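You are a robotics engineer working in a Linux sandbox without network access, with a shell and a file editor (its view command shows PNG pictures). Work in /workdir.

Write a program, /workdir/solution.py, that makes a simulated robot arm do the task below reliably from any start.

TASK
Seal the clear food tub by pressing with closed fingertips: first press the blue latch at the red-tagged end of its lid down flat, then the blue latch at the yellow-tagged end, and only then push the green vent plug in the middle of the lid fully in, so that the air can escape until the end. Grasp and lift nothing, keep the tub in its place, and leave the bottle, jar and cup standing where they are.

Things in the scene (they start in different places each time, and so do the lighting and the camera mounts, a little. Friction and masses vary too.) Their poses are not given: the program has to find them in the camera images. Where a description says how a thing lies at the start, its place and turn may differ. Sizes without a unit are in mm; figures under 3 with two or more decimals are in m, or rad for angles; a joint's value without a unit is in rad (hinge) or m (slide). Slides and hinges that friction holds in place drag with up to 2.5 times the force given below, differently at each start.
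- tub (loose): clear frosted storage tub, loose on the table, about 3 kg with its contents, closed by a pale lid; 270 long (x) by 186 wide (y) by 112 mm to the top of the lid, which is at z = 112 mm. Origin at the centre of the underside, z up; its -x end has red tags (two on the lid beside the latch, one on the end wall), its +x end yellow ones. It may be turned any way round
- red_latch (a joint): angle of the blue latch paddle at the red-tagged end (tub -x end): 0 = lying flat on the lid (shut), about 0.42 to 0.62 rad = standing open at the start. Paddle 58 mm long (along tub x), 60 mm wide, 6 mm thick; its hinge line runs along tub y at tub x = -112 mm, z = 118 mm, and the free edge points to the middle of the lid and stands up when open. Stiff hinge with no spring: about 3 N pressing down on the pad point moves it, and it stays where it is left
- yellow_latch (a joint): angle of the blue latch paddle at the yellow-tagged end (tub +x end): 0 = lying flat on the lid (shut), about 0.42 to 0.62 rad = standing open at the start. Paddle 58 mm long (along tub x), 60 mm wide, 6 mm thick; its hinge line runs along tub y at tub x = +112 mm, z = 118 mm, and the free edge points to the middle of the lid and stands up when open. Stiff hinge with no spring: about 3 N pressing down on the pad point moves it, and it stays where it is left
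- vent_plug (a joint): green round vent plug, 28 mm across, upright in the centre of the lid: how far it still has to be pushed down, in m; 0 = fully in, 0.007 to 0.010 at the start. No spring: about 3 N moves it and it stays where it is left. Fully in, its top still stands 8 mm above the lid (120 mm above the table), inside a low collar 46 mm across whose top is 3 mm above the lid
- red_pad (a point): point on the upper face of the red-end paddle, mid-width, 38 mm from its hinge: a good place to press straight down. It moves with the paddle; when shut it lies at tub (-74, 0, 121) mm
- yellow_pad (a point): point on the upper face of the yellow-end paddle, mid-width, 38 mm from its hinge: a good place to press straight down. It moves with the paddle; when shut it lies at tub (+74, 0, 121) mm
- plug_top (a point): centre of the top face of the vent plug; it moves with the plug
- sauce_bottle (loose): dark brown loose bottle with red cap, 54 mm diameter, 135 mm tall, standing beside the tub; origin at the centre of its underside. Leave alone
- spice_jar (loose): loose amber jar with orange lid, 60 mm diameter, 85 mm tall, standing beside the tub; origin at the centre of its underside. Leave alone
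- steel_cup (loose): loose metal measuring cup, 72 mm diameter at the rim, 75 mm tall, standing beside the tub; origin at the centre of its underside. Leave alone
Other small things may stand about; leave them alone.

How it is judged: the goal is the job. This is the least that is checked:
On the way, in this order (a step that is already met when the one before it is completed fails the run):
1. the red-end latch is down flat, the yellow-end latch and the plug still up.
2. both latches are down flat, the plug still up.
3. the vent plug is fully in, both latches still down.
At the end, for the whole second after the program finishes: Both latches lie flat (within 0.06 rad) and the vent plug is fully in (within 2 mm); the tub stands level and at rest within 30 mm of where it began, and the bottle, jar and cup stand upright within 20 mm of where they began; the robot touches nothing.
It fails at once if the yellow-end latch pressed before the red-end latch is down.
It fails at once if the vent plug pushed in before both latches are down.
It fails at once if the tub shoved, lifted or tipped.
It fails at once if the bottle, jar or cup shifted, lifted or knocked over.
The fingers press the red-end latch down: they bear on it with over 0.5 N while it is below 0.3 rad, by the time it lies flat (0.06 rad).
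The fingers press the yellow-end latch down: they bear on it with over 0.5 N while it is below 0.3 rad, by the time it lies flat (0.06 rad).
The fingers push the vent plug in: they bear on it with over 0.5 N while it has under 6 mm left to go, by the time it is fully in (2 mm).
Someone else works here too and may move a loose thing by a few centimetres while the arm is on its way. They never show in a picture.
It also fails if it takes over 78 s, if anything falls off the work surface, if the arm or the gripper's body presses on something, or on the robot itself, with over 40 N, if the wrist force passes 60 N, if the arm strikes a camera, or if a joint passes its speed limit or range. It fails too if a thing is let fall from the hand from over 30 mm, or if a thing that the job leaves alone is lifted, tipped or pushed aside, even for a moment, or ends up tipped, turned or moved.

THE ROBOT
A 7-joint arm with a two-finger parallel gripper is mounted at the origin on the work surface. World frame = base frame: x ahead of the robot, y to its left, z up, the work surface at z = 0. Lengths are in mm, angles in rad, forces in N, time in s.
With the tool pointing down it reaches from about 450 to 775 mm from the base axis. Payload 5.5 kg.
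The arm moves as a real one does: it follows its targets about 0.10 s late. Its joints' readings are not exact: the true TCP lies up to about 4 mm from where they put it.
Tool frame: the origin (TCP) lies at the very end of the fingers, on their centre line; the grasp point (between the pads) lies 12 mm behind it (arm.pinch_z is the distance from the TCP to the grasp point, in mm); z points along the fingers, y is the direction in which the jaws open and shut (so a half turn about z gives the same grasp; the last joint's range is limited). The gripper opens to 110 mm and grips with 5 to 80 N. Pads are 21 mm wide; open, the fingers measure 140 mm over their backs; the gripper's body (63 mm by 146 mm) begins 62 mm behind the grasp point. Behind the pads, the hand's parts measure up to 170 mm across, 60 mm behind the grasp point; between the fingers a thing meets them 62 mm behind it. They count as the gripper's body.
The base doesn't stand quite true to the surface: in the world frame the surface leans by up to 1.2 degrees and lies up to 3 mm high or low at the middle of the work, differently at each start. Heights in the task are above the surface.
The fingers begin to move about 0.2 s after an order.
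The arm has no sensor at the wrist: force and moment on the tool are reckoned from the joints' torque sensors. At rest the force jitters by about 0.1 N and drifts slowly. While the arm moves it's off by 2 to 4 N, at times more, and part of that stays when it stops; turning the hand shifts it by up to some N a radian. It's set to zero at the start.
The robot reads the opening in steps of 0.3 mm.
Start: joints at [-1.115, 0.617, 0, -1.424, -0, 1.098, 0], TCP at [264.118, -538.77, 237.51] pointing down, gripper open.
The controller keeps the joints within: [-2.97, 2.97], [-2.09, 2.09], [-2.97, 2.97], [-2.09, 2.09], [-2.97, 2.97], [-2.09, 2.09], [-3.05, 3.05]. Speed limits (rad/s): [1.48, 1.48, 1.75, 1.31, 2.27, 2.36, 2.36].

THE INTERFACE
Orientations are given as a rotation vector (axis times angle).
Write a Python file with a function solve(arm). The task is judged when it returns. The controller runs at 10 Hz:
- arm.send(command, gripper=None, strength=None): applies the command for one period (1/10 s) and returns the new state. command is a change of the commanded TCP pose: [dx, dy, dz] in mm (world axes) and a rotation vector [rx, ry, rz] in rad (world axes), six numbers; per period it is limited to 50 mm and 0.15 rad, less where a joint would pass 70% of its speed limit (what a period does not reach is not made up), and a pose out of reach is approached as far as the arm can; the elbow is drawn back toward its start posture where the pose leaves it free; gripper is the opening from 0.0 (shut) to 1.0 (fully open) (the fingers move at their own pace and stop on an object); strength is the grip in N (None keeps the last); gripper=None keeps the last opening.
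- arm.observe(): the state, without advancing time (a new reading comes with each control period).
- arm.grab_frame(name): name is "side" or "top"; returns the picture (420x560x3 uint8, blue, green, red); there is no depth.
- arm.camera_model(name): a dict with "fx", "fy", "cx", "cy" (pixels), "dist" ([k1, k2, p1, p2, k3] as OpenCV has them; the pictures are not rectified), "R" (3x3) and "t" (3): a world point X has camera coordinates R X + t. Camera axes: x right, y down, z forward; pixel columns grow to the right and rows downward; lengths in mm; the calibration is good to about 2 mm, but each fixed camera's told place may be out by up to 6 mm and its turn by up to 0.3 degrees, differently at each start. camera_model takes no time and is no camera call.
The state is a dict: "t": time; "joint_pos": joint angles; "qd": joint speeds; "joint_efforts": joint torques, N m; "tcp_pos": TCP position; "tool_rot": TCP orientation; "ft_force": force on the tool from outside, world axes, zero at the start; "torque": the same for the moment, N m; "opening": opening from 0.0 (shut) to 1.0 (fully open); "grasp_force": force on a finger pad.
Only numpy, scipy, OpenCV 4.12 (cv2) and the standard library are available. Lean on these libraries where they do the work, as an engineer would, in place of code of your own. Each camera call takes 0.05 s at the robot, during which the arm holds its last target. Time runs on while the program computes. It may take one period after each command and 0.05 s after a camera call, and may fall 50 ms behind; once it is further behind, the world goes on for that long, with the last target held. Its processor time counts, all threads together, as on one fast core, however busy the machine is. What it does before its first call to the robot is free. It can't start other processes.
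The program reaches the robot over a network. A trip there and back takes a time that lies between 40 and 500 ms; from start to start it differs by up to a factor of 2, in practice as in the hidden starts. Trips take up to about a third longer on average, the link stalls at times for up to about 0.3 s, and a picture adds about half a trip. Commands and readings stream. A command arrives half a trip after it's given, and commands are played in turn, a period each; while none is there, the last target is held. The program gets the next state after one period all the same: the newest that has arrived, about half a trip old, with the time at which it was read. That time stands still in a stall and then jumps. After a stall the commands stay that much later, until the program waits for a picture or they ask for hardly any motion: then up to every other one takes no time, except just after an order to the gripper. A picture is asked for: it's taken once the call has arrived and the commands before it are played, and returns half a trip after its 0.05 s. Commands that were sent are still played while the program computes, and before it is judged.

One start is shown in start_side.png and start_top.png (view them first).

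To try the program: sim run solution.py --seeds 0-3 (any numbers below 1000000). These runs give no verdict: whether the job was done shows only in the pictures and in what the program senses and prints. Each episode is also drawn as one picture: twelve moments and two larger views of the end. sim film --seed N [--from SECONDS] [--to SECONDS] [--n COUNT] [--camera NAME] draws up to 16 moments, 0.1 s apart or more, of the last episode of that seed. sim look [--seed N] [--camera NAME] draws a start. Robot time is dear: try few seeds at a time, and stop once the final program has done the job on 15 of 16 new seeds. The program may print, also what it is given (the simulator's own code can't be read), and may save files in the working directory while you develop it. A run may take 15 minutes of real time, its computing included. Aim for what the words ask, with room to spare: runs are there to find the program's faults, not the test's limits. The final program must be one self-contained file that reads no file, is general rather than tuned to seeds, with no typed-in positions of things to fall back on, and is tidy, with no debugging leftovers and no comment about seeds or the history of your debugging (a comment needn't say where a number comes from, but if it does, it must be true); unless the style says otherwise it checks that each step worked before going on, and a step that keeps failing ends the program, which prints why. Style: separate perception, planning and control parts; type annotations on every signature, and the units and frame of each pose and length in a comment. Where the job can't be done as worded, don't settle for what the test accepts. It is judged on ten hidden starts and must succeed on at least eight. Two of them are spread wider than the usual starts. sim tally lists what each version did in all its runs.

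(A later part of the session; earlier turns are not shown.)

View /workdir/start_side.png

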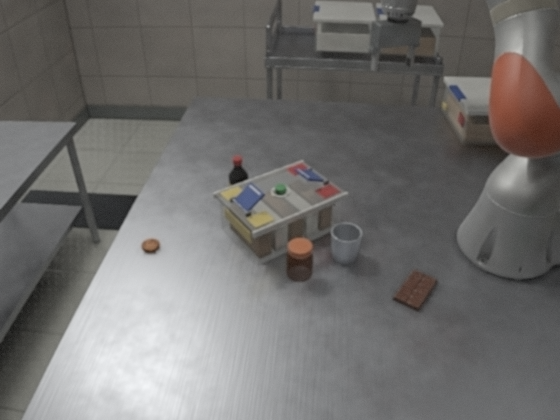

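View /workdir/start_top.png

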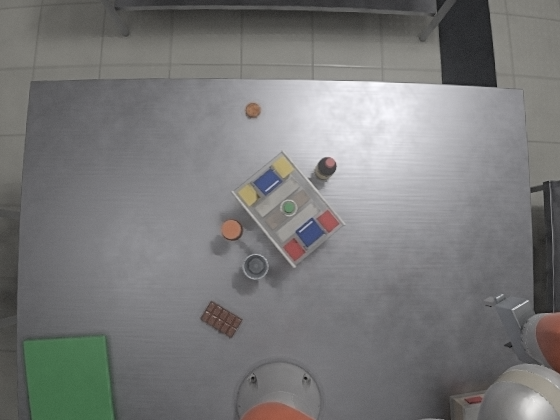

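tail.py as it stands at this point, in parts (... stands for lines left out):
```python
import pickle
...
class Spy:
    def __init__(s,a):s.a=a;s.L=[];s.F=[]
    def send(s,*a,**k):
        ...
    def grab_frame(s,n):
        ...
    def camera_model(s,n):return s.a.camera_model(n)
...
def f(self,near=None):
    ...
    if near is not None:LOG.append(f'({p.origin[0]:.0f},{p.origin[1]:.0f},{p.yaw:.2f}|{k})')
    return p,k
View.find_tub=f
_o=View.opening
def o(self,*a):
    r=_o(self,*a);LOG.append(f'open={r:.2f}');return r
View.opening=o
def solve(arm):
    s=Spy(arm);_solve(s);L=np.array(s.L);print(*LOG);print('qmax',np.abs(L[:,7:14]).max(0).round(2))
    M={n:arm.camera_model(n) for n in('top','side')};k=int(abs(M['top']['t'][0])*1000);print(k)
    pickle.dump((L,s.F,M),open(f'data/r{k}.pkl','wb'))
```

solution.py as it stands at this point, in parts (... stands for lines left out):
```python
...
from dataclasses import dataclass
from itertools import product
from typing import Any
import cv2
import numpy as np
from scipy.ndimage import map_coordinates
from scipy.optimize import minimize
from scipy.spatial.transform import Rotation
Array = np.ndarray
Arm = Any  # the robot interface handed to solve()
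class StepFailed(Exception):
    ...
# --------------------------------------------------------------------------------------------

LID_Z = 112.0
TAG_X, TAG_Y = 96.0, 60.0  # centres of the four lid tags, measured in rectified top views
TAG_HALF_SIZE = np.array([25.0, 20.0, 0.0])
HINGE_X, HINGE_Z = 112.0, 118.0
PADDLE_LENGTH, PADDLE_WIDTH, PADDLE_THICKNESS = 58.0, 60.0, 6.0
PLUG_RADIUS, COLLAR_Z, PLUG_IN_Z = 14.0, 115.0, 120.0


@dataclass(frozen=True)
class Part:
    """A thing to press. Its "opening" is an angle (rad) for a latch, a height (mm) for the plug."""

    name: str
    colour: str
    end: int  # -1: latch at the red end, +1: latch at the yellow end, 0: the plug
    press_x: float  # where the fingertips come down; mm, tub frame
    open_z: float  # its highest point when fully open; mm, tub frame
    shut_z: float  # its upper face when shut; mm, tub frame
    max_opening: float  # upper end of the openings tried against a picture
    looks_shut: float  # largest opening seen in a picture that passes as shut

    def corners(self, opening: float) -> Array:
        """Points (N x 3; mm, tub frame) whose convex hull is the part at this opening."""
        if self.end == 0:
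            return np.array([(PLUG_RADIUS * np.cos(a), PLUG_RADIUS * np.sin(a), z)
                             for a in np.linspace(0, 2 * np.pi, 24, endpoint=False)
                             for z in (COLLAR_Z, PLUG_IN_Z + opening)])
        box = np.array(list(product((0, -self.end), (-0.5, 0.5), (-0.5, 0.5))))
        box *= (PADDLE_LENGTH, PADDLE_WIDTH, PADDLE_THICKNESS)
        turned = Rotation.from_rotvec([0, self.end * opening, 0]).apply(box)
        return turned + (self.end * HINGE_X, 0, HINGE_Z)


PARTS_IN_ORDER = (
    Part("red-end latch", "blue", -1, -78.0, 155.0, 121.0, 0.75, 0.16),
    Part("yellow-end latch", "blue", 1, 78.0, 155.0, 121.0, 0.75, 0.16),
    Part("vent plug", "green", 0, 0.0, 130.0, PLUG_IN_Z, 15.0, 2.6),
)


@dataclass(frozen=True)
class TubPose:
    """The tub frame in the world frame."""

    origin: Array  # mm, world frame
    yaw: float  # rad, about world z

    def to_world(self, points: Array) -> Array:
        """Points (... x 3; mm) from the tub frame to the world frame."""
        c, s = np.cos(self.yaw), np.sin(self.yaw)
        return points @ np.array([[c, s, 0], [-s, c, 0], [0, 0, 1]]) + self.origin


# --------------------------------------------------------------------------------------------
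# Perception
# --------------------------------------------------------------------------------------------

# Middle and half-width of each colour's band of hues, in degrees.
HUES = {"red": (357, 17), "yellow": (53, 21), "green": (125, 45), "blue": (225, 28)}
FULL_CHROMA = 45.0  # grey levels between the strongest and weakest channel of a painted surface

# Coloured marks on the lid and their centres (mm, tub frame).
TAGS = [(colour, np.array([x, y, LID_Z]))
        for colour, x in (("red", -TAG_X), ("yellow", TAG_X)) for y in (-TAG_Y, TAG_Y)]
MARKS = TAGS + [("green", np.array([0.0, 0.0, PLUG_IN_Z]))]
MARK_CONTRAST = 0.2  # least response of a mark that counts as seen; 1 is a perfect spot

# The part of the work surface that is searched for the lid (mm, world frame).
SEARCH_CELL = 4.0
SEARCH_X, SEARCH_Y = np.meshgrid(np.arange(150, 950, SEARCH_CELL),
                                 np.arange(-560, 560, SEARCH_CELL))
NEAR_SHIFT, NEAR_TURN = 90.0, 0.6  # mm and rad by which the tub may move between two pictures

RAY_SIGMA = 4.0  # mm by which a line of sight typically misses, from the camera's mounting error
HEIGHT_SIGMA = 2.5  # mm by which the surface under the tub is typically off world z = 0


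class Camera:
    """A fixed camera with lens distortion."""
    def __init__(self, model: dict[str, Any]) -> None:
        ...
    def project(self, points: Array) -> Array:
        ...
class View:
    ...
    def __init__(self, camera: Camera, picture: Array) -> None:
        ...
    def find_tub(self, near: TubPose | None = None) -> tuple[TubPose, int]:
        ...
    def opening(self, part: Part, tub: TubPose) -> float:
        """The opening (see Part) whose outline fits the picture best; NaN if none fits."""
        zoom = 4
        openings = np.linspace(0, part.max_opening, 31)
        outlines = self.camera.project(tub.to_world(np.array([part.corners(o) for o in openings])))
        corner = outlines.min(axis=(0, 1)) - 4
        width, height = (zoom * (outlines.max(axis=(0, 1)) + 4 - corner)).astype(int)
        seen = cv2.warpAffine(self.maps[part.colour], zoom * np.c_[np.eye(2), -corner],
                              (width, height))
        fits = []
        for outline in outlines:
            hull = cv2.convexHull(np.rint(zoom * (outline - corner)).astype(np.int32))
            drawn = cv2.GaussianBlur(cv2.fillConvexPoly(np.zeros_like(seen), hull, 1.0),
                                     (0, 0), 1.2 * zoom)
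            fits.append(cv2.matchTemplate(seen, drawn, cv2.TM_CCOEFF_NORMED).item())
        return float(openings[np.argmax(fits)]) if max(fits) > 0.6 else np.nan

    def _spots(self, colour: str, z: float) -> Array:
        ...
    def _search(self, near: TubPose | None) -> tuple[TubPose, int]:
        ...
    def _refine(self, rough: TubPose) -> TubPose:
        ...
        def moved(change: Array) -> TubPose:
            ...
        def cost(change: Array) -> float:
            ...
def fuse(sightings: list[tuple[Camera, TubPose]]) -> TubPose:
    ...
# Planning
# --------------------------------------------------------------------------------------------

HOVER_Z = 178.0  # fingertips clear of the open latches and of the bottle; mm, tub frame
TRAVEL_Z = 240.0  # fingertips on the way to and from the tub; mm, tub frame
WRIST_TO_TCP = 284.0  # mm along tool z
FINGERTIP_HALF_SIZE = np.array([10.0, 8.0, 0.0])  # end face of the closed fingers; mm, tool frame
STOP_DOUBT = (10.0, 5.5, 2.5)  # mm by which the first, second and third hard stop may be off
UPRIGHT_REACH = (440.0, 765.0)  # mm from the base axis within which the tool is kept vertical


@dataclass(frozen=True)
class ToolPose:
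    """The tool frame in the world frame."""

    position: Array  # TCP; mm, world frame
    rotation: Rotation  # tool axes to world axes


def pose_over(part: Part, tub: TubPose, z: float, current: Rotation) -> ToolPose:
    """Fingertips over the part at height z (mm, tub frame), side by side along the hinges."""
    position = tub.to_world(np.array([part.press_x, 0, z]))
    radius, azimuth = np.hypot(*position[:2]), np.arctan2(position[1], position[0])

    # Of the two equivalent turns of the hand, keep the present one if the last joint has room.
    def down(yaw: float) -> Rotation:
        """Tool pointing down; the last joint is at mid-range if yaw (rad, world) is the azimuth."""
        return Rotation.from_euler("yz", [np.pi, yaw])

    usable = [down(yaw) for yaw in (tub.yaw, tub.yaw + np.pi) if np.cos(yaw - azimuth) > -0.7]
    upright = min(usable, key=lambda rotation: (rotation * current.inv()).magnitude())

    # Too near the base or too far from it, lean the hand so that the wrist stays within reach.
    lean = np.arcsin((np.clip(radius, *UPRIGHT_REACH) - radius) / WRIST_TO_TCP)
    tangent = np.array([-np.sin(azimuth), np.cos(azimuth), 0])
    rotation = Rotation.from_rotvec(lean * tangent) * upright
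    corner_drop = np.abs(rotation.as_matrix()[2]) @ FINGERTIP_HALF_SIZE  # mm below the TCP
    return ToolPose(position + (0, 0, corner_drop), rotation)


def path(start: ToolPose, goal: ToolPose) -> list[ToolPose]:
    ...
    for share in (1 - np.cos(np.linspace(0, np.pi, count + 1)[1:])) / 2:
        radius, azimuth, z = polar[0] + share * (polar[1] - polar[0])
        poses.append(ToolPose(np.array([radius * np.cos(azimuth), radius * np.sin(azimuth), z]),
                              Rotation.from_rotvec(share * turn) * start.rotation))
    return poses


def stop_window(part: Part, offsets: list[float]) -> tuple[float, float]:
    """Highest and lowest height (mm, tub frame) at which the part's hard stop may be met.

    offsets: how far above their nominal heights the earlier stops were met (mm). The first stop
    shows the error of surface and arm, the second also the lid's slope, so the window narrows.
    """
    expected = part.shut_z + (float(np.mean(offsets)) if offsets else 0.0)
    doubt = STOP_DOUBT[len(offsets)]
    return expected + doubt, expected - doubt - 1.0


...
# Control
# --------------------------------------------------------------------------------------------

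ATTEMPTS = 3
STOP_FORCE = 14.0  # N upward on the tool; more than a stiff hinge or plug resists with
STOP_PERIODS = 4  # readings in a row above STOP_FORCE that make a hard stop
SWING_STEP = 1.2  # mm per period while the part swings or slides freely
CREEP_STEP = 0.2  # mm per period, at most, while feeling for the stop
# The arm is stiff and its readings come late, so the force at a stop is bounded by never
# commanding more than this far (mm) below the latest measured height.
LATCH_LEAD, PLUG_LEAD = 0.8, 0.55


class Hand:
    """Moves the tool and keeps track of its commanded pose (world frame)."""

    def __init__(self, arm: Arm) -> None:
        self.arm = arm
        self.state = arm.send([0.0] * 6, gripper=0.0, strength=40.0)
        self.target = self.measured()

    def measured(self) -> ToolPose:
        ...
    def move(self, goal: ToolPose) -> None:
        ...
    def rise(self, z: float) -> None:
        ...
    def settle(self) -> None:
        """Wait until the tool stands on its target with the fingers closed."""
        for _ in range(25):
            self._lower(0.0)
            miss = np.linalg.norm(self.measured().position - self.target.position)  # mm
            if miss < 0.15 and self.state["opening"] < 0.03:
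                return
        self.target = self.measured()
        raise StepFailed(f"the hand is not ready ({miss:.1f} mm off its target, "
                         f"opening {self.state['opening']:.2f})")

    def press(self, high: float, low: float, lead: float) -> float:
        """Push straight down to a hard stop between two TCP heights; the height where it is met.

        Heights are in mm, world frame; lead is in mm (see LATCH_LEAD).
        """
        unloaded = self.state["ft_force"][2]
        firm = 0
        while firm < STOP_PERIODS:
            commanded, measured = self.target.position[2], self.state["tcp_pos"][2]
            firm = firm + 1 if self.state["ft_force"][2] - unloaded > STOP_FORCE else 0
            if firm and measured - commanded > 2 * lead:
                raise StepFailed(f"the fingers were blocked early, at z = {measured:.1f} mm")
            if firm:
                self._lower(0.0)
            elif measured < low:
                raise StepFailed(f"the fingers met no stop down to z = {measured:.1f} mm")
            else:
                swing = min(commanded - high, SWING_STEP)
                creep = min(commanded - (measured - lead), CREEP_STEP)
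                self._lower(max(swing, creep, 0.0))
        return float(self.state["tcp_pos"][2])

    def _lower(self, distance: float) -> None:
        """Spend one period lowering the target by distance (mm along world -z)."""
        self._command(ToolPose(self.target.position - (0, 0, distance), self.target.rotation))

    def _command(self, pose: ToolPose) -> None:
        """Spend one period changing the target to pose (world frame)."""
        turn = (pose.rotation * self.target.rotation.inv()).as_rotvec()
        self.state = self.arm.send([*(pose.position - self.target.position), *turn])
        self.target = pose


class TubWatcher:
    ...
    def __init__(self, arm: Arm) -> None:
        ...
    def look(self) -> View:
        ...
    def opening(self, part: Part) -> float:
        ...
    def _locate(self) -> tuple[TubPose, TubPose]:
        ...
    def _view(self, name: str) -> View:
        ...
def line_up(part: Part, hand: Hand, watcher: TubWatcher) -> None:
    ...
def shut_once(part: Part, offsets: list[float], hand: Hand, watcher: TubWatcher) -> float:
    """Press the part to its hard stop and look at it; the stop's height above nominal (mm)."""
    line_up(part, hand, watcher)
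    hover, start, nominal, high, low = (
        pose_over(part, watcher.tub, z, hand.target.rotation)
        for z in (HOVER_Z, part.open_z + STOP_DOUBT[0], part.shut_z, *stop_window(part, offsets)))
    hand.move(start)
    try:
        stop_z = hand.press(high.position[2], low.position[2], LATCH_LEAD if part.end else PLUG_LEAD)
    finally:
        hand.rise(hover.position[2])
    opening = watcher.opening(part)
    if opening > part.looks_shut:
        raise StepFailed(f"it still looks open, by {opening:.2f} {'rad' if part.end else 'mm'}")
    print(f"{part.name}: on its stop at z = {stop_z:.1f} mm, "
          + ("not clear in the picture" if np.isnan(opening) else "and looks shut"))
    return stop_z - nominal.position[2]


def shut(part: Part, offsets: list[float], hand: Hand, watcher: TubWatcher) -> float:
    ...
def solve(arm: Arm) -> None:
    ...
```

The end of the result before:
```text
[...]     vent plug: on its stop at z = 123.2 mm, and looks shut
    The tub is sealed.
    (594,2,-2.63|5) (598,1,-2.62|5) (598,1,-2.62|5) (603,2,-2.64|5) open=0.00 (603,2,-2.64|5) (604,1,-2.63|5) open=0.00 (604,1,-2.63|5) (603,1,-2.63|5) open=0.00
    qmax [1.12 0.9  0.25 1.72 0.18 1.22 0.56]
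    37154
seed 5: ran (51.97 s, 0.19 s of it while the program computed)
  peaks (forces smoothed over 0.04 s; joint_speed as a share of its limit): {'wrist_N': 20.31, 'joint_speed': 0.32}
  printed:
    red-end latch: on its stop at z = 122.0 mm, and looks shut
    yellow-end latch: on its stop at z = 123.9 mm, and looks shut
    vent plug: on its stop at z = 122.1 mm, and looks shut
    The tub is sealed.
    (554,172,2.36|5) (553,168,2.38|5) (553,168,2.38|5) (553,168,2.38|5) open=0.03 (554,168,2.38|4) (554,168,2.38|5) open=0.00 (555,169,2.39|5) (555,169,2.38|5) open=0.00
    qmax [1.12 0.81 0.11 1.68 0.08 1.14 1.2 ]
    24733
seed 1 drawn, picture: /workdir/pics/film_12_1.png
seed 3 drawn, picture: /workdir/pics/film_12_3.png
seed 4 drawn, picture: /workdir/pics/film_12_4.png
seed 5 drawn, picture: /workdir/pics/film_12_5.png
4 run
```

```bash
cd /workdir; cat > t3.py <<'E'
import pickle,numpy as np,cv2,sys
np.set_printoptions(precision=1,suppress=True,linewidth=150)
R=[]
for k in sys.argv[1:]:
    L,F,M=pickle.load(open(f'data/r{k}.pkl','rb'));print(k)
    for i,r in enumerate(L):
        if 6<r[0]<36 and i%(3 if 128<r[3]<152 else 8)==0:print(r[:7])
    c=lambda f:cv2.resize(f[130:280,190:390],None,fx=3,fy=3,interpolation=2)
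    R.append(np.hstack([c(F[2][1]),c(F[3][1]),c(cv2.absdiff(F[2][1],F[3][1]))*2]))
cv2.imwrite('v.png',np.vstack(R))
E
python3 t3.py 37154 11923
```

View /workdir/v.png

```text
37154
[  6.7 663.6  40.5 178.1   6.2  -0.3   1.6]
[  7.5 663.8  39.6 166.7   4.9   0.3  -0.4]
[  8.3 663.8  39.4 156.4   6.2   1.    2.2]
[  8.8 663.4  39.  150.7  -3.8  -7.4  12. ]
[  9.2 663.4  39.  146.7  -3.4  -5.3  11.9]
[  9.5 663.8  39.3 143.1   4.5  -2.1   7. ]
[  9.7 663.8  39.3 139.8   4.4  -2.6   5.5]
[ 10.  663.8  39.3 136.6   3.5  -1.6   5.5]
[ 10.3 663.7  39.3 132.8   2.1  -1.9   6.3]
[ 10.7 663.7  39.3 131.2   1.6  -2.1   6.7]
[ 11.  663.7  39.3 131.1   1.9  -1.5   6.6]
[ 11.2 663.7  39.3 130.6   1.3  -1.7   6.8]
[ 11.5 663.7  39.3 130.4   1.9  -1.2   6.4]
[ 11.9 663.7  39.3 129.9   2.6  -1.5   6.1]
[ 12.2 663.7  39.3 129.6   3.3  -1.1   6. ]
[ 12.5 663.7  39.3 129.2   2.8  -1.1   6.1]
[ 12.7 663.7  39.2 128.9   2.7  -1.2   6.3]
[ 13.  663.7  39.3 128.5   2.3  -1.6   6.2]
[ 13.4 663.6  39.2 128.1   2.4  -1.1   6.8]
[ 13.9 663.6  39.2 127.5   2.8  -1.1   6.2]
[ 14.7 663.6  39.2 126.5   2.7  -1.4   5.9]
[ 15.5 663.6  39.2 125.5   2.6  -2.7   6. ]
[ 16.3 663.6  39.2 124.6   0.7  -3.5   5.5]
[ 17.1 663.6  39.2 123.6   0.5  -3.1   5.9]
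[ 18.  663.6  39.2 123.1  -3.8  -3.2  19.3]
[ 18.7 663.7  39.3 124.1   5.6   0.6  -1.3]
[ 20.2 658.8  35.9 178.1   8.2   1.4   1.1]
[ 21.5 532.5 -34.  178.1   6.6   0.4   0. ]
[ 22.3 532.5 -34.1 166.2   6.2   1.3   0.1]
[ 23.1 532.6 -34.1 156.1   6.3  -0.3   1.8]
[ 23.5 532.8 -34.1 151.6   6.8   0.3   6.9]
[ 23.8 532.9 -34.1 148.4   6.9  -0.3   6.6]
[ 24.1 532.9 -34.1 144.7   7.1   0.4   7. ]
[ 24.4 533.  -34.  141.2   8.3   1.9   6.9]
[ 24.6 533.  -34.  138.2   9.4   2.    7.2]
[ 24.9 533.1 -34.  135.    9.    2.2   6.1]
[ 25.2 533.2 -34.  131.4  10.    2.2   6. ]
[ 25.6 533.2 -33.9 128.9  10.6   2.2   6.2]
[ 25.9 533.2 -33.9 128.9  10.7   2.2   6.2]
[ 26.2 533.2 -33.9 128.5  11.4   2.5   6.1]
[ 26.4 533.2 -33.9 128.4  11.1   2.6   5.7]
[ 26.8 533.2 -33.9 128.1  10.9   3.1   6. ]
[ 27.1 533.2 -33.9 127.9  10.6   3.5   6.2]
[ 27.9 533.2 -33.9 127.3  11.    3.2   7. ]
[ 28.7 533.3 -33.9 126.6  11.    2.3   6.6]
[ 29.5 533.3 -33.9 126.   10.8   3.4   5.5]
[ 30.2 533.3 -33.9 125.4  10.8   3.2   5.4]
[ 31.1 533.3 -33.9 125.    9.1   4.5  13.3]
[ 31.9 533.3 -33.9 124.8   7.3   4.   19.2]
[ 33.3 532.6 -34.1 178.1   5.3  -0.8  -0.7]
[ 34.8 601.6   2.1 178.1   5.2  -0.9  -0.3]
[ 35.6 601.5   2.2 150.3   5.1  -0.8   0.3]
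[ 35.9 601.5   2.2 139.7   5.5   0.3   0.9]
11923
[  7.3 442.   89.2 169.3   1.7   3.2   0.1]
[  8.1 442.   89.2 158.    2.4   3.3   1.6]
[  8.8 442.   89.2 148.8   1.3   3.4   1.2]
[  9.1 442.   89.2 145.1   2.2   2.4   1.2]
[  9.4 442.   89.2 141.3   2.4   2.9   1.4]
[  9.8 442.2  89.2 137.7   3.2   3.1   5. ]
[ 10.1 442.2  89.2 134.1   3.9   2.4   4. ]
[ 10.4 442.2  89.2 132.1   4.8   1.8   3.8]
[ 10.6 442.2  89.2 132.1   4.9   2.2   3.9]
[ 11.  442.2  89.2 131.5   5.3   2.1   3.7]
[ 11.2 442.2  89.2 131.3   5.3   1.9   3.5]
[ 11.6 442.2  89.2 130.8   5.9   1.7   3.8]
[ 11.8 442.2  89.2 130.6   5.1   1.2   3.5]
[ 12.1 442.2  89.2 130.1   5.4   0.8   3.7]
[ 12.4 442.2  89.2 129.8   5.    0.9   4.3]
[ 12.8 442.2  89.2 129.4   4.3   1.8   5. ]
[ 13.  442.3  89.2 129.1   4.7   1.5   5. ]
[ 13.3 442.3  89.2 128.7   4.7   1.8   4.9]
[ 13.7 442.3  89.2 128.3   5.    1.9   4.7]
[ 14.4 442.3  89.2 127.4   4.7   2.5   3.6]
[ 15.2 442.3  89.1 126.4   4.3   2.3   3.4]
[ 16.1 442.3  89.1 125.4   3.4   1.8   3.3]
[ 16.8 442.3  89.1 124.5   3.4   1.5   4. ]
[ 17.7 442.3  89.1 123.5   3.9   1.6   5.2]
[ 18.5 442.4  89.1 123.   -0.   -0.   25.3]
[ 19.4 442.   89.2 145.8   3.4   3.5  -1.4]
[ 20.6 453.5  85.4 178.9   1.6   3.4   0.1]
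[ 21.9 582.9  21.6 178.9   1.2   3.9   0.1]
[ 22.7 582.4  20.7 164.9   2.8   3.9   0.6]
[ 23.5 582.4  20.7 155.8   2.5   4.1   0.7]
[ 24.1 582.4  20.7 149.4   2.    3.1  -0.6]
[ 24.3 582.   21.  146.2  -6.5   6.8   9.1]
[ 24.7 582.4  20.8 142.4   1.6   4.4   3.9]
[ 24.9 582.4  20.8 139.1   1.7   4.1   3.8]
[ 25.2 582.3  20.8 135.4   0.8   5.    4.8]
[ 25.6 582.3  20.8 131.7   0.7   4.1   3.1]
[ 25.9 582.3  20.8 128.6   0.3   5.2   3.7]
[ 26.2 582.3  20.8 128.5   0.4   5.    3.8]
[ 26.4 582.3  20.8 128.2   0.3   4.6   3.7]
[ 26.7 582.3  20.8 127.7   0.2   4.3   3.9]
[ 27.5 582.3  20.8 126.7  -0.    3.9   3.2]
[ 28.4 582.2  20.8 125.5   0.8   4.2   3.5]
[ 29.2 582.2  20.8 124.4   1.2   5.2   2.6]
[ 29.9 582.2  20.8 123.4  -0.3   4.6   3.3]
[ 30.7 582.2  20.8 122.2  -0.5   6.1   3.1]
[ 31.5 582.2  20.8 121.1  -1.9   4.5   6.9]
[ 32.3 582.2  20.9 120.6  -8.1   5.   22.8]
[ 33.  582.3  20.7 134.    2.1   3.3  -0.3]
[ 34.5 560.4  32.  178.9   3.4   2.2  -0.6]
[ 35.9 511.7  53.6 172.    2.7   4.2   1.8]
```

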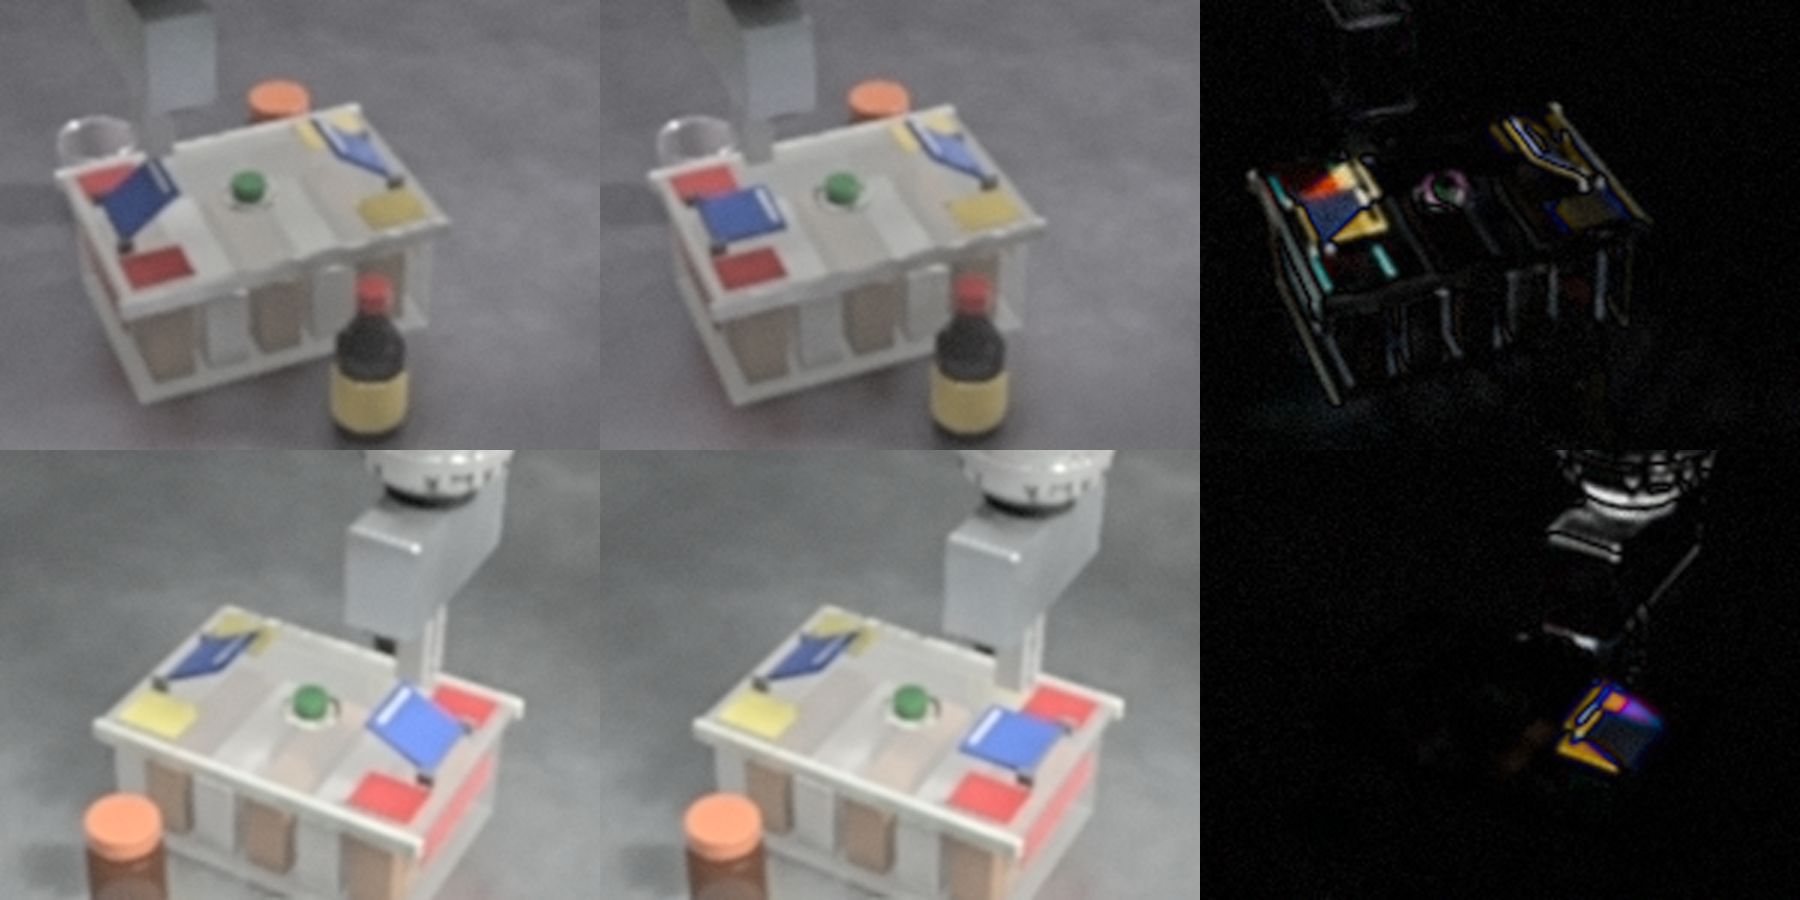

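```bash
cd /workdir; python3 - <<'E'
s=open('solution.py').read()
def rep(a,b):
    global s
    assert a in s,a
    s=s.replace(a,b)
rep('    press_x: float  # where the fingertips come down; mm, tub frame\n','')
rep('-1, -78.0, 155.0','-1, 155.0');rep('1, 78.0, 155.0','1, 155.0');rep('0, 0.0, 130.0','0, 130.0')
rep('(10.0, 5.5, 2.5)','(10.0, 5.0, 2.0)')
rep('''STOP_DOUBT = (''','''CONTACT_RADIUS = 46.0  # mm from a latch's hinge to the fingertips' inner edge, which bears on it
CONTACT_RISE = 32.0  # mm above the hinge at which that edge may first meet an open latch
STOP_DOUBT = (''')
rep('''def pose_over(''','''def fingertip_point(part: Part, z: float) -> Array:
    """Where the TCP belongs (mm, tub frame) at height z (mm, tub frame) on its way down a part.

    On a latch it follows the paddle's arc: fingertips going straight down would drag the tub.
    """
    rise = np.clip(z - HINGE_Z, 0, CONTACT_RISE)
    x = HINGE_X - np.sqrt(CONTACT_RADIUS ** 2 - rise ** 2) + FINGERTIP_HALF_SIZE[0]
    return np.array([part.end * x, 0, z])


def pose_over(''')
rep('tub.to_world(np.array([part.press_x, 0, z]))','tub.to_world(fingertip_point(part, z))')
a=s.index('def stop_window');b=s.index('# ----',a)
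s=s[:a]+'''@dataclass(frozen=True)
class Stroke:
    """One press. Poses, points and heights are the TCP's; mm, world frame."""

    start: ToolPose  # just above the open part
    points: Array  # the way down (N x 3), lowest point first
    nominal_z: float  # where the part's hard stop would be if surface and arm were true
    high_z: float  # the hard stop is expected between high_z and low_z
    low_z: float
    lead: float  # how far below the measured height the command may be near the stop

    def point_at(self, z: float) -> Array:
        """The point of the way down (mm, world frame) at height z (mm, world frame)."""
        return np.array([*(np.interp(z, self.points[:, 2], self.points[:, i]) for i in (0, 1)), z])


def plan_stroke(part: Part, tub: TubPose, offsets: list[float], current: Rotation) -> Stroke:
    """The press for a part, given how far above nominal (mm) the earlier hard stops were met.

    The first stop shows the error of surface and arm, the second also the slope of the lid,
    so the range in which the next stop is expected narrows.
    """
    poses = [pose_over(part, tub, z, current)
             for z in np.linspace(part.shut_z, part.open_z + STOP_DOUBT[0], 20)]
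    nominal_z = poses[0].position[2]
    expected_z = nominal_z + (np.mean(offsets) if offsets else 0.0)
    doubt = STOP_DOUBT[len(offsets)]
    reach = max(np.hypot(*poses[0].position[:2]), UPRIGHT_REACH[0])
    return Stroke(poses[-1], np.array([pose.position for pose in poses]), nominal_z,
                  expected_z + doubt, expected_z - doubt - 1.0,
                  reach * (LATCH_LEAD if part.end else PLUG_LEAD))


'''+s[b:]
a=s.index('# The arm is stiff');b=s.index('\n\nclass Hand')
s=s[:a]+s[b:]
rep('''kept vertical
''','''kept vertical
# The arm is stiff and its readings come late, so the force on a stop is bounded by how far the
# command may lead the reading. In mm per mm of reach, because the arm is softer further out.
LATCH_LEAD, PLUG_LEAD = 0.0019, 0.0014
''')
rep('CREEP_STEP = 0.2 ','CREEP_STEP = 0.25 ')
rep('''high: float, low: float, lead: float) -> float:
        """Push straight down to a hard stop between two TCP heights; the height where it is met.

        Heights are in mm, world frame; lead is in mm (see LATCH_LEAD).
        """''','''stroke: Stroke) -> float:
        """Follow the stroke down to a hard stop; the TCP's height there (mm, world frame)."""''')
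rep('''        firm = 0
''','''        self.move(stroke.start)
        firm = 0
''')
a=s.index('            if firm and measured');b=s.index('    def _command')
s=s[:a]+'''            if firm and measured - commanded > 2 * stroke.lead:
                raise StepFailed(f"the fingers were blocked early, at z = {measured:.1f} mm")
            if not firm and measured < stroke.low_z:
                raise StepFailed(f"the fingers met no stop down to z = {measured:.1f} mm")
            swing = min(commanded - stroke.high_z, SWING_STEP)
            creep = min(commanded - (measured - stroke.lead), CREEP_STEP)
            step = 0.0 if firm else max(swing, creep, 0.0)
            self._command(ToolPose(stroke.point_at(commanded - step), self.target.rotation))
        return float(self.state["tcp_pos"][2])

'''+s[b:]
rep('self._lower(0.0)','self._command(self.target)')
a=s.index('    hover, start, nominal');b=s.index('    opening = watcher')
s=s[:a]+'''    hover_z = hand.target.position[2]  # mm, world frame
    stroke = plan_stroke(part, watcher.tub, offsets, hand.target.rotation)
    try:
        stop_z = hand.press(stroke)
    finally:
        hand.rise(hover_z)
'''+s[b:]
rep('nominal.position[2]','stroke.nominal_z')
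open('solution.py','w').write(s)
E
python3 - <<'E'
s=open('/workdir/tail.py').read()
s=s.replace("def solve(arm):",'''_p=Hand.press
def p(self,st):
    n=len(self.arm.L);f0=self.state['ft_force'];r=_p(self,st);L=np.array(self.arm.L[n:]);F=L[:,4:7]-f0;m=L[:,3]>r+1.5
    LOG.append(f'[r={np.hypot(*L[-1,1:3]):.0f} lat={np.hypot(*F[m,:2].T).max():.1f} fz={F[m,2].max():.1f}]');return r
Hand.press=p
def solve(arm):''')
open('/workdir/tail.py','w').write(s)
E
cat solution.py tail.py > dbg.py; sim run dbg.py --seeds 0,4,6,7,8
```

```text
seed 0: ran (40.48 s, 0.17 s of it while the program computed)
  peaks (forces smoothed over 0.04 s; joint_speed as a share of its limit): {'wrist_N': 29.16, 'joint_speed': 0.39}
  printed:
    red-end latch: on its stop at z = 124.0 mm, and looks shut
    yellow-end latch: on its stop at z = 122.4 mm, and looks shut
    vent plug: on its stop at z = 122.4 mm, and looks shut
    The tub is sealed.
    (463,-24,-2.06|5) (463,-21,-2.05|5) (462,-22,-2.05|4) [r=500 lat=4.1 fz=5.3] (462,-22,-2.05|4) open=0.00 (462,-21,-2.05|5) [r=436 lat=6.2 fz=6.7] (462,-21,-2.05|5) open=0.03 (462,-22,-2.05|5) [r=463 lat=2.3 fz=6.9] (462,-22,-2.05|5) open=0.00
    qmax [1.12 0.62 0.04 1.99 0.02 1.1  2.16]
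    25068
seed 4: ran (38.61 s, 0.17 s of it while the program computed)
  peaks (forces smoothed over 0.04 s; joint_speed as a share of its limit): {'wrist_N': 34.4, 'joint_speed': 0.47}
  printed:
    red-end latch: on its stop at z = 123.0 mm, and looks shut
    yellow-end latch: on its stop at z = 124.7 mm, and looks shut
    vent plug: on its stop at z = 123.2 mm, and looks shut
    The tub is sealed.
    (594,2,-2.63|5) (598,1,-2.62|5) (598,0,-2.63|5) [r=664 lat=6.6 fz=6.9] (598,-1,-2.63|5) open=0.00 (598,-1,-2.63|5) [r=530 lat=8.8 fz=6.4] (599,-2,-2.63|5) open=0.00 (599,-2,-2.63|5) [r=597 lat=3.4 fz=8.5] (599,-1,-2.62|5) open=0.00
    qmax [1.12 0.89 0.24 1.75 0.18 1.24 0.59]
    37154
seed 6: ran (40.18 s, 0.18 s of it while the program computed)
  peaks (forces smoothed over 0.04 s; joint_speed as a share of its limit): {'wrist_N': 29.08, 'joint_speed': 0.32}
  printed:
    red-end latch: on its stop at z = 122.5 mm, and looks shut
    yellow-end latch: on its stop at z = 121.5 mm, and looks shut
    vent plug: on its stop at z = 121.3 mm, and looks shut
    The tub is sealed.
    (651,-109,-1.29|5) (650,-112,-1.29|5) (650,-112,-1.29|5) [r=630 lat=4.1 fz=3.3] (650,-112,-1.29|5) open=0.00 (650,-112,-1.29|5) [r=696 lat=4.2 fz=6.0] (650,-112,-1.29|5) open=0.08 (650,-112,-1.29|5) [r=659 lat=3.4 fz=7.4] (650,-112,-1.29|5) open=0.00
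    qmax [1.12 0.97 0.04 1.42 0.03 1.18 1.27]
    9715
seed 7: ran (44.97 s, 0.17 s of it while the program computed)
  peaks (forces smoothed over 0.04 s; joint_speed as a share of its limit): {'wrist_N': 27.93, 'joint_speed': 0.34}
  printed:
    red-end latch: on its stop at z = 122.6 mm, and looks shut
    yellow-end latch: on its stop at z = 124.8 mm, and looks shut
    vent plug: on its stop at z = 123.0 mm, and looks shut
    The tub is sealed.
    (530,117,1.77|5) (533,116,1.77|5) (533,116,1.77|5) [r=549 lat=5.0 fz=5.2] (533,116,1.77|5) open=0.08 (535,116,1.78|3) [r=552 lat=7.1 fz=3.5] (535,117,1.78|3) open=0.00 (534,116,1.77|5) [r=545 lat=2.3 fz=6.6] (534,116,1.77|5) open=0.00
    qmax [1.12 0.68 0.05 1.68 0.03 1.1  1.76]
    33227
seed 8: ran (43.2 s, 0.17 s of it while the program computed)
  peaks (forces smoothed over 0.04 s; joint_speed as a share of its limit): {'wrist_N': 31.25, 'joint_speed': 0.34}
  printed:
    red-end latch: on its stop at z = 121.0 mm, and looks shut
    yellow-end latch: on its stop at z = 120.8 mm, and looks shut
    vent plug: on its stop at z = 120.2 mm, and looks shut
    The tub is sealed.
    (532,129,1.57|5) (530,122,1.58|5) (530,123,1.57|5) [r=534 lat=4.6 fz=6.6] (530,123,1.57|5) open=0.15 (531,124,1.58|4) [r=569 lat=4.0 fz=6.8] (531,124,1.58|4) open=0.00 (530,123,1.58|5) [r=546 lat=2.9 fz=8.6] (530,123,1.58|5) open=0.50
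    qmax [1.12 0.72 0.04 1.72 0.02 1.1  1.97]
    20282
seed 0 drawn, picture: /workdir/pics/film_17_0.png
seed 4 drawn, picture: /workdir/pics/film_17_4.png
seed 6 drawn, picture: /workdir/pics/film_17_6.png
seed 7 drawn, picture: /workdir/pics/film_17_7.png
seed 8 drawn, picture: /workdir/pics/film_17_8.png
5 run
```

```bash
cd /workdir; python3 t3.py 37154 | sed -n 1,55p; cat > t4.py <<'E'
from solution import *
import pickle,glob
R=[];A=[]
for f in sorted(glob.glob('data/r*.pkl')):
    L,F,M=pickle.load(open(f,'rb'));c=Camera(M['side']);v=View(c,F[-1][1]);p,k=v.find_tub()
    for e in(-1,1):
        U,V=np.meshgrid(np.arange(-10,70,.125),np.arange(-40,40,.125))
        A.append(cv2.remap(F[-1][1],c.project(p.to_world(np.dstack([e*(112-U),V,U*0+121]))).astype('f4'),None,2))
    if '20282' in f or '37154' in f:
        u=c.project(p.to_world(np.array([0,0,112.]))).astype(int)
        cr=lambda im:cv2.resize(im[u[1]-60:u[1]+50,u[0]-80:u[0]+80],None,fx=4,fy=4,interpolation=2)
        R.append(np.hstack([cr(F[3][1]),cr(cv2.absdiff(F[1][1],F[-1][1]))*2]))
a=np.mean(A,0).astype('u1');print([(i/8-10,int(a[250:390,i,2].mean())) for i in range(400,600,8)])
R=np.vstack(R);cv2.imwrite('v.png',np.hstack([R,np.vstack([a,np.zeros((240,640,3),'u1')])]))
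E
python3 t4.py
```

View /workdir/v.png

```text
37154
[  6.  673.3  45.9 230.7   6.8   0.6   0.6]
[  7.5 673.5  45.  170.3   5.1   0.2   0.1]
[  8.3 673.6  44.4 157.6   6.    1.4   1. ]
[  8.8 673.5  44.4 151.7   5.8  -1.9   0.3]
[  9.2 671.9  43.5 148.    6.    1.1   8.1]
[  9.4 669.6  42.2 144.4   7.5   0.7   6.7]
[  9.7 667.8  41.2 140.9   9.7   0.9   3.7]
[ 10.  666.5  40.5 137.9  11.2   2.5   3.7]
[ 10.3 665.2  39.8 134.2  10.8   2.8   4.5]
[ 10.6 664.4  39.3 131.5  10.2   3.1   4.5]
[ 10.9 664.4  39.3 131.4  10.2   3.3   4.6]
[ 11.2 664.3  39.3 130.9  10.1   3.3   5.1]
[ 11.5 664.2  39.2 130.4   9.9   3.7   5.2]
[ 11.8 664.   39.1 129.8  10.9   3.5   4.9]
[ 12.2 664.   39.1 129.5  11.3   3.6   4.5]
[ 12.4 663.8  39.  128.9  11.2   3.8   4.6]
[ 12.7 663.7  39.  128.5  11.3   3.8   4.9]
[ 13.  663.7  38.9 128.   11.    3.4   5.3]
[ 13.1 663.6  38.9 127.9  10.8   3.7   5. ]
[ 13.9 663.4  38.8 126.6  11.    4.    5.1]
[ 14.7 663.2  38.7 125.4  11.3   3.7   5.2]
[ 15.5 663.1  38.6 124.2  10.9   2.2   5.2]
[ 16.3 663.   38.5 123.3   7.4   1.8  13.8]
[ 17.1 663.1  38.5 123.    4.1   1.8  23.5]
[ 17.5 662.3  38.3 131.2   6.    0.3  -1. ]
[ 18.5 662.4  38.3 178.1   7.1  -1.2  -0.7]
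[ 19.4 591.2  -7.8 178.2   6.4   0.4   1. ]
[ 20.7 518.2 -43.  176.3   5.9  -0.2   0.9]
[ 21.5 518.  -43.3 160.    6.3   0.6   1. ]
[ 22.3 518.5 -43.  150.1   6.2   0.9   0.7]
[ 22.6 520.6 -41.9 146.6   3.   -1.3   4.5]
[ 22.9 522.8 -40.7 142.9   2.8  -2.    3.7]
[ 23.2 524.5 -39.8 139.3   0.8  -3.3   5.3]
[ 23.5 525.9 -39.  135.7   1.1  -3.4   4. ]
[ 23.8 527.  -38.4 132.5   0.3  -3.6   4.8]
[ 24.1 527.9 -37.9 128.9   0.4  -3.4   5.2]
[ 24.4 528.1 -37.8 128.    0.6  -2.9   5.5]
[ 24.7 528.1 -37.8 127.9   0.9  -2.6   5.5]
[ 25.5 528.4 -37.6 126.5   1.   -2.8   5. ]
[ 26.3 528.6 -37.5 125.2   0.6  -1.7   9.9]
[ 27.1 528.7 -37.5 124.7  -7.3  -1.5  32.3]
[ 27.7 529.  -37.3 143.1   6.2  -0.6  -1.7]
[ 28.6 529.  -37.3 178.1   6.7  -1.4  -1. ]
[ 30.  596.7  -1.  178.1   5.2  -1.1  -1. ]
[ 30.7 596.7  -1.  162.2   6.3   0.5   1.1]
[ 31.1 596.5  -1.  141.9   5.9   0.2  -0.6]
[ 31.4 596.6  -1.  137.5   5.7  -0.7   0.7]
[ 31.6 596.6  -1.  134.2   5.3  -1.    0.8]
[ 32.  596.6  -1.  130.5   4.3  -0.8   7.4]
[ 32.3 596.6  -1.  126.    3.3   0.9   4.8]
[ 33.1 596.6  -1.  124.5   3.    0.2   5.3]
[ 33.8 596.5  -1.  123.7   3.5  -0.6   5.9]
[ 34.7 596.6  -1.  123.2  -1.8  -0.6  22.2]
[ 35.5 596.6  -1.  142.9   4.8  -0.4  -1.3]
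[(40.0, 94), (41.0, 97), (42.0, 101), (43.0, 107), (44.0, 115), (45.0, 125), (46.0, 136), (47.0, 147), (48.0, 157), (49.0, 164), (50.0, 167), (51.0, 167), (52.0, 164), (53.0, 158), (54.0, 151), (55.0, 145), (56.0, 140), (57.0, 138), (58.0, 138), (59.0, 139), (60.0, 142), (61.0, 145), (62.0, 148), (63.0, 152), (64.0, 155)]
```

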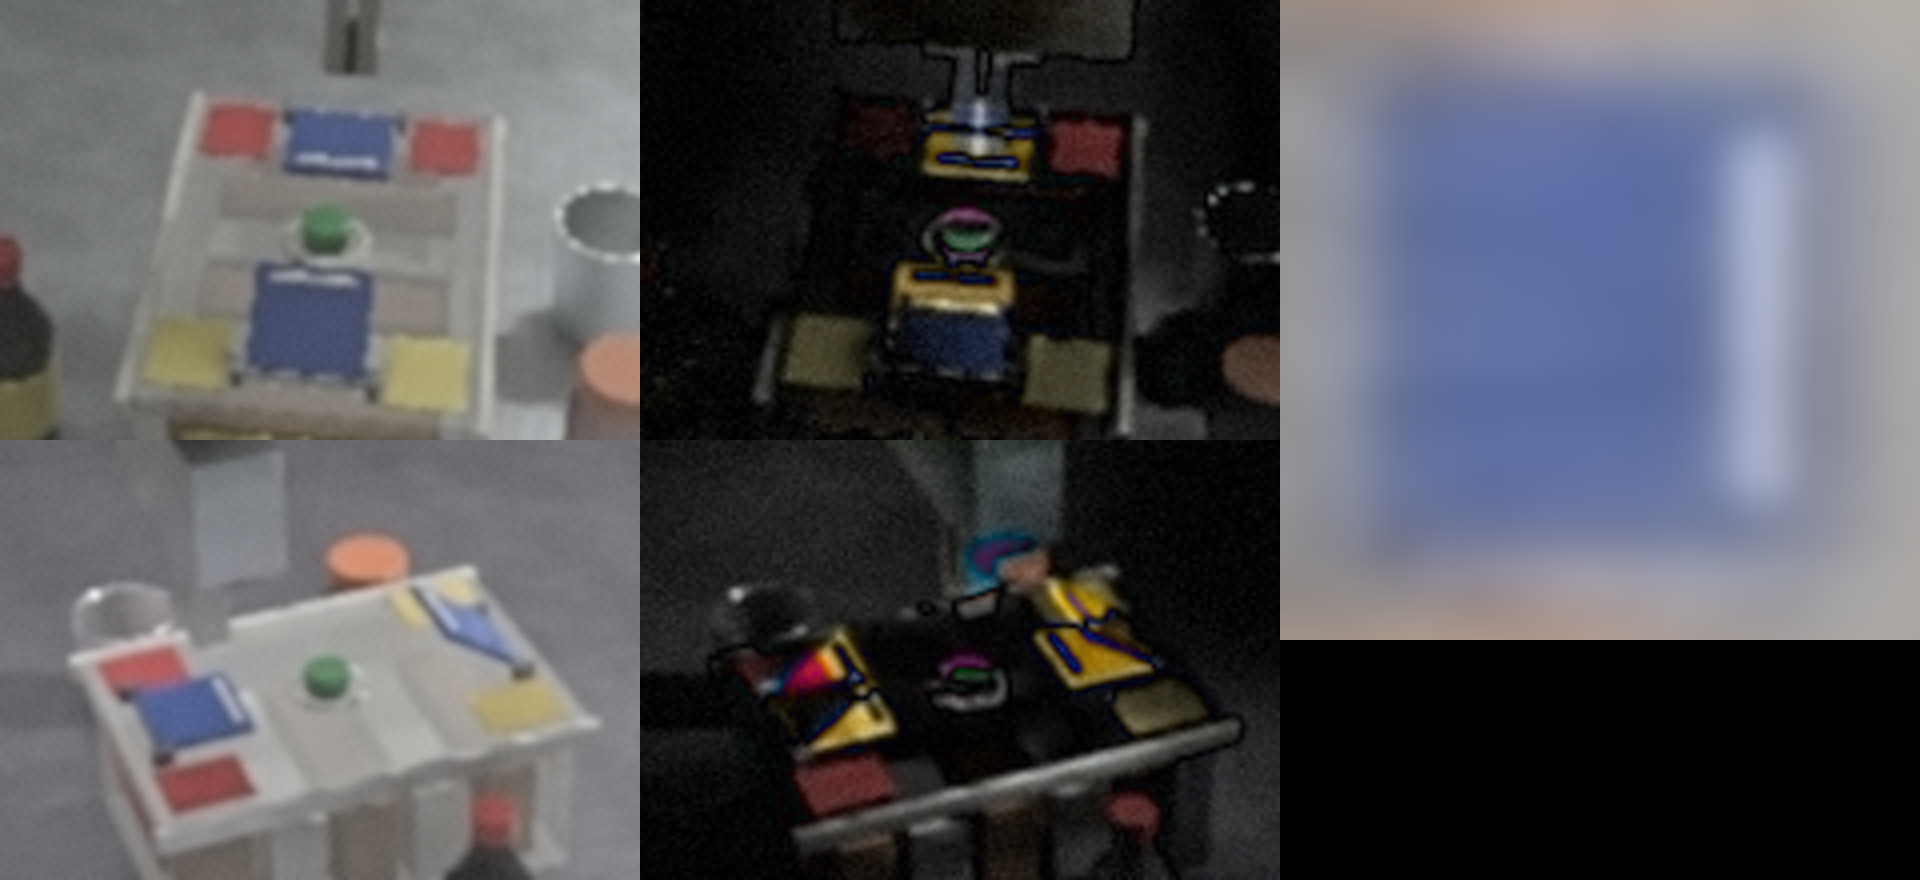

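```bash
cd /workdir; python3 - <<'E'
s=open('solution.py').read()
def rep(a,b):
    global s
    assert a in s,a
    s=s.replace(a,b)
a=s.index('CONTACT_RADIUS = ');b=s.index('STOP_DOUBT = (')
s=s[:a]+'''PRESS_X = 76.0  # |x| of the fingertips on a shut latch; mm, tub frame
OPEN_RISE = 34.0  # mm by which the free edge of a wide-open latch stands above its hinge
'''+s[b:]
rep('''CONTACT_RISE)
    x = HINGE_X - np.sqrt(CONTACT_RADIUS ** 2 - rise ** 2) + FINGERTIP_HALF_SIZE[0]''','''OPEN_RISE)
    x = PRESS_X + PADDLE_LENGTH - np.sqrt(PADDLE_LENGTH ** 2 - rise ** 2)''')
rep('''PLUG_RADIUS, COLLAR_Z''','''STRIPE_SPAN, STRIPE_WIDTH = (47.5, 54.5), 48.0  # a paddle's white stripe; span from the hinge
PLUG_RADIUS, COLLAR_Z''')
a=s.index('        box = np.array(list');b=s.index('\n\nPARTS_IN')
s=s[:a]+'''        return self._on_paddle((0, PADDLE_LENGTH), PADDLE_WIDTH, (-1, 1), opening)

    def stripe(self, opening: float) -> Array:
        """Corners (4 x 3; mm, tub frame) of a latch's white stripe at this opening (rad)."""
        return self._on_paddle(STRIPE_SPAN, STRIPE_WIDTH, (1,), opening)

    def _on_paddle(self, span: tuple[float, float], width: float, faces: tuple[int, ...],
                   angle: float) -> Array:
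        """Corners (mm, tub frame) of a rectangle on the paddle's upper (1) or lower (-1) faces."""
        flat = np.array(list(product(span, (-1, 1), faces)))
        flat = flat * (-self.end, width / 2, PADDLE_THICKNESS / 2)
        turned = Rotation.from_rotvec([0, self.end * angle, 0]).apply(flat)
        return turned + (self.end * HINGE_X, 0, HINGE_Z)
'''+s[b:]
a=s.index('        fits = []');b=s.index('            fits.append')
s=s[:a]+'''
        def paint(canvas: Array, pixels: Array, level: float) -> Array:
            """Fill the hull of these picture pixels on the zoomed canvas."""
            hull = cv2.convexHull(np.rint(zoom * (pixels - corner)).astype(np.int32))
            return cv2.fillConvexPoly(canvas, hull, level)

        fits = []
        for opening, outline in zip(openings, outlines):
            drawn = paint(np.zeros_like(seen), outline, 1.0)
            if part.end:
                paint(drawn, self.camera.project(tub.to_world(part.stripe(opening))), 0.0)
            drawn = cv2.GaussianBlur(drawn, (0, 0), 1.2 * zoom)
'''+s[b:]
rep('0.0019, 0.0014','0.0018, 0.0014')
open('solution.py','w').write(s)
E
cat > t5.py <<'E'
from solution import *
import pickle,glob
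for f in sorted(glob.glob('data/r*.pkl')):
    L,F,M=pickle.load(open(f,'rb'));c=Camera(M['side']);o=[]
    for i in(1,-1):
        v=View(c,F[i][1]);p,k=v.find_tub();o.append([k]+[round(v.opening(q,p),2) for q in PARTS_IN_ORDER])
    print(f,o,[round(View(c,F[i][1]).opening(q,View(c,F[i][1]).find_tub(p)[0]),2) for i,q in zip((-5,-3,-1),PARTS_IN_ORDER)])
E
python3 t5.py; cat solution.py tail.py > dbg.py; sim run dbg.py --seeds 4,9-13
```

```text
data/r11923.pkl [[5, 0.38, 0.5, 5.5], [5, 0.0, 0.0, 0.0]] [0.0, 0.0, 0.0]
data/r17469.pkl [[5, 0.45, 0.48, 8.0], [5, 0.03, 0.0, 0.0]] [0.05, 0.0, 0.0]
data/r20282.pkl [[5, 0.5, 0.48, 10.0], [5, 0.08, 0.0, 0.5]] [0.12, 0.0, 0.5]
data/r24733.pkl [[5, 0.48, 0.5, 6.5], [5, 0.0, 0.03, 0.0]] [0.03, 0.03, 0.0]
data/r25068.pkl [[5, 0.5, 0.48, 4.5], [5, 0.0, 0.0, 0.0]] [0.0, 0.03, 0.0]
data/r33227.pkl [[5, 0.58, 0.6, 8.0], [5, 0.03, 0.03, 0.0]] [0.03, 0.0, 0.0]
data/r37154.pkl [[5, 0.55, 0.6, 6.0], [5, 0.0, 0.0, 0.0]] [0.0, 0.0, 0.0]
data/r9715.pkl [[5, 0.4, 0.43, 9.5], [5, 0.0, 0.0, 0.0]] [0.0, 0.05, 0.0]
seed 4: ran (38.43 s, 0.17 s of it while the program computed)
  peaks (forces smoothed over 0.04 s; joint_speed as a share of its limit): {'wrist_N': 28.87, 'joint_speed': 0.45}
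  printed:
    red-end latch: on its stop at z = 123.0 mm, and looks shut
    yellow-end latch: on its stop at z = 124.8 mm, and looks shut
    vent plug: on its stop at z = 123.2 mm, and looks shut
    The tub is sealed.
    (594,2,-2.63|5) (598,1,-2.62|5) (598,0,-2.63|5) [r=663 lat=6.3 fz=7.5] (598,-1,-2.63|5) open=0.00 (598,-1,-2.63|5) [r=531 lat=3.8 fz=8.7] (599,-2,-2.63|5) open=0.00 (599,-2,-2.63|5) [r=596 lat=3.6 fz=8.1] (599,-1,-2.62|5) open=0.00
    qmax [1.12 0.89 0.24 1.75 0.18 1.24 0.58]
    37154
seed 9: ran (46.33 s, 0.18 s of it while the program computed)
  peaks (forces smoothed over 0.04 s; joint_speed as a share of its limit): {'wrist_N': 27.84, 'joint_speed': 0.34}
  printed:
    red-end latch: on its stop at z = 119.4 mm, and looks shut
    yellow-end latch: on its stop at z = 119.6 mm, and looks shut
    vent plug: on its stop at z = 118.8 mm, and looks shut
    The tub is sealed.
    (630,53,-1.29|5) (624,68,-1.29|5) (624,68,-1.28|4) [r=621 lat=6.6 fz=9.6] (624,68,-1.28|4) open=0.00 (624,68,-1.28|5) [r=650 lat=4.7 fz=5.2] (624,68,-1.28|5) open=0.03 (624,68,-1.28|5) [r=631 lat=1.9 fz=6.4] (624,68,-1.28|5) open=0.00
    qmax [1.12 0.87 0.05 1.42 0.03 1.13 1.54]
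    36451
seed 10: ran (39.46 s, 0.19 s of it while the program computed)
  peaks (forces smoothed over 0.04 s; joint_speed as a share of its limit): {'wrist_N': 27.4, 'joint_speed': 0.33}
  printed:
    red-end latch: on its stop at z = 121.8 mm, and looks shut
    yellow-end latch: on its stop at z = 119.8 mm, and looks shut
    vent plug: on its stop at z = 120.1 mm, and looks shut
    The tub is sealed.
    (616,-129,-1.14|5) (621,-122,-1.13|5) (621,-121,-1.12|4) [r=589 lat=6.4 fz=7.2] (621,-123,-1.13|4) open=0.00 (622,-123,-1.13|5) [r=680 lat=2.7 fz=6.5] (621,-123,-1.13|5) open=0.03 (621,-123,-1.14|5) [r=632 lat=3.9 fz=5.2] (621,-123,-1.14|5) open=0.00
    qmax [1.12 0.93 0.07 1.54 0.04 1.14 1.08]
    77948
seed 11: ran (45.57 s, 0.18 s of it while the program computed)
  peaks (forces smoothed over 0.04 s; joint_speed as a share of its limit): {'wrist_N': 27.64, 'joint_speed': 0.34}
  printed:
    red-end latch: on its stop at z = 119.0 mm, and looks shut
    yellow-end latch: on its stop at z = 117.8 mm, and looks shut
    vent plug: on its stop at z = 117.7 mm, and looks shut
    The tub is sealed.
    (521,3,1.70|5) (535,3,1.70|5) (535,3,1.71|5) [r=543 lat=5.1 fz=5.8] (535,3,1.70|5) open=0.08 (534,5,1.70|4) [r=524 lat=3.8 fz=5.0] (534,4,1.70|4) open=0.05 (535,3,1.70|5) [r=528 lat=1.8 fz=5.1] (535,3,1.70|5) open=0.00
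    qmax [1.12 0.68 0.03 1.75 0.02 1.1  1.62]
    52001
seed 12: ran (47.43 s, 0.17 s of it while the program computed)
  peaks (forces smoothed over 0.04 s; joint_speed as a share of its limit): {'wrist_N': 28.8, 'joint_speed': 0.31}
  printed:
    red-end latch: on its stop at z = 118.1 mm, and looks shut
    yellow-end latch: on its stop at z = 120.6 mm, and looks shut
    vent plug: on its stop at z = 118.7 mm, and looks shut
    The tub is sealed.
    (438,180,-0.84|5) (439,175,-0.84|5) (440,175,-0.84|5) [r=454 lat=4.2 fz=6.5] (440,176,-0.83|5) open=0.00 (439,176,-0.84|5) [r=505 lat=3.4 fz=7.3] (439,175,-0.84|5) open=0.08 (439,176,-0.84|5) [r=474 lat=3.0 fz=5.5] (439,176,-0.84|5) open=1.00
    qmax [1.12 0.62 0.2  1.96 0.08 1.1  1.48]
    39173
seed 13: ran (46.41 s, 0.17 s of it while the program computed)
  peaks (forces smoothed over 0.04 s; joint_speed as a share of its limit): {'wrist_N': 27.03, 'joint_speed': 0.31}
  printed:
    red-end latch: on its stop at z = 122.0 mm, and looks shut
    yellow-end latch: on its stop at z = 120.4 mm, and looks shut
    vent plug: on its stop at z = 120.5 mm, and looks shut
    The tub is sealed.
    (669,188,-1.11|5) (660,181,-1.11|5) (661,182,-1.09|4) [r=680 lat=3.1 fz=3.5] (662,182,-1.08|4) open=0.00 (660,181,-1.11|5) [r=708 lat=2.1 fz=5.2] (660,182,-1.10|5) open=0.05 (660,182,-1.10|5) [r=690 lat=5.4 fz=8.3] (660,181,-1.11|5) open=0.00
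    qmax [1.12 1.   0.06 1.42 0.04 1.24 1.53]
    55201
seed 4 drawn, picture: /workdir/pics/film_23_4.png
seed 9 drawn, picture: /workdir/pics/film_23_9.png
seed 10 drawn, picture: /workdir/pics/film_23_10.png
seed 11 drawn, picture: /workdir/pics/film_23_11.png
seed 12 drawn, picture: /workdir/pics/film_23_12.png
seed 13 drawn, picture: /workdir/pics/film_23_13.png
6 run
```

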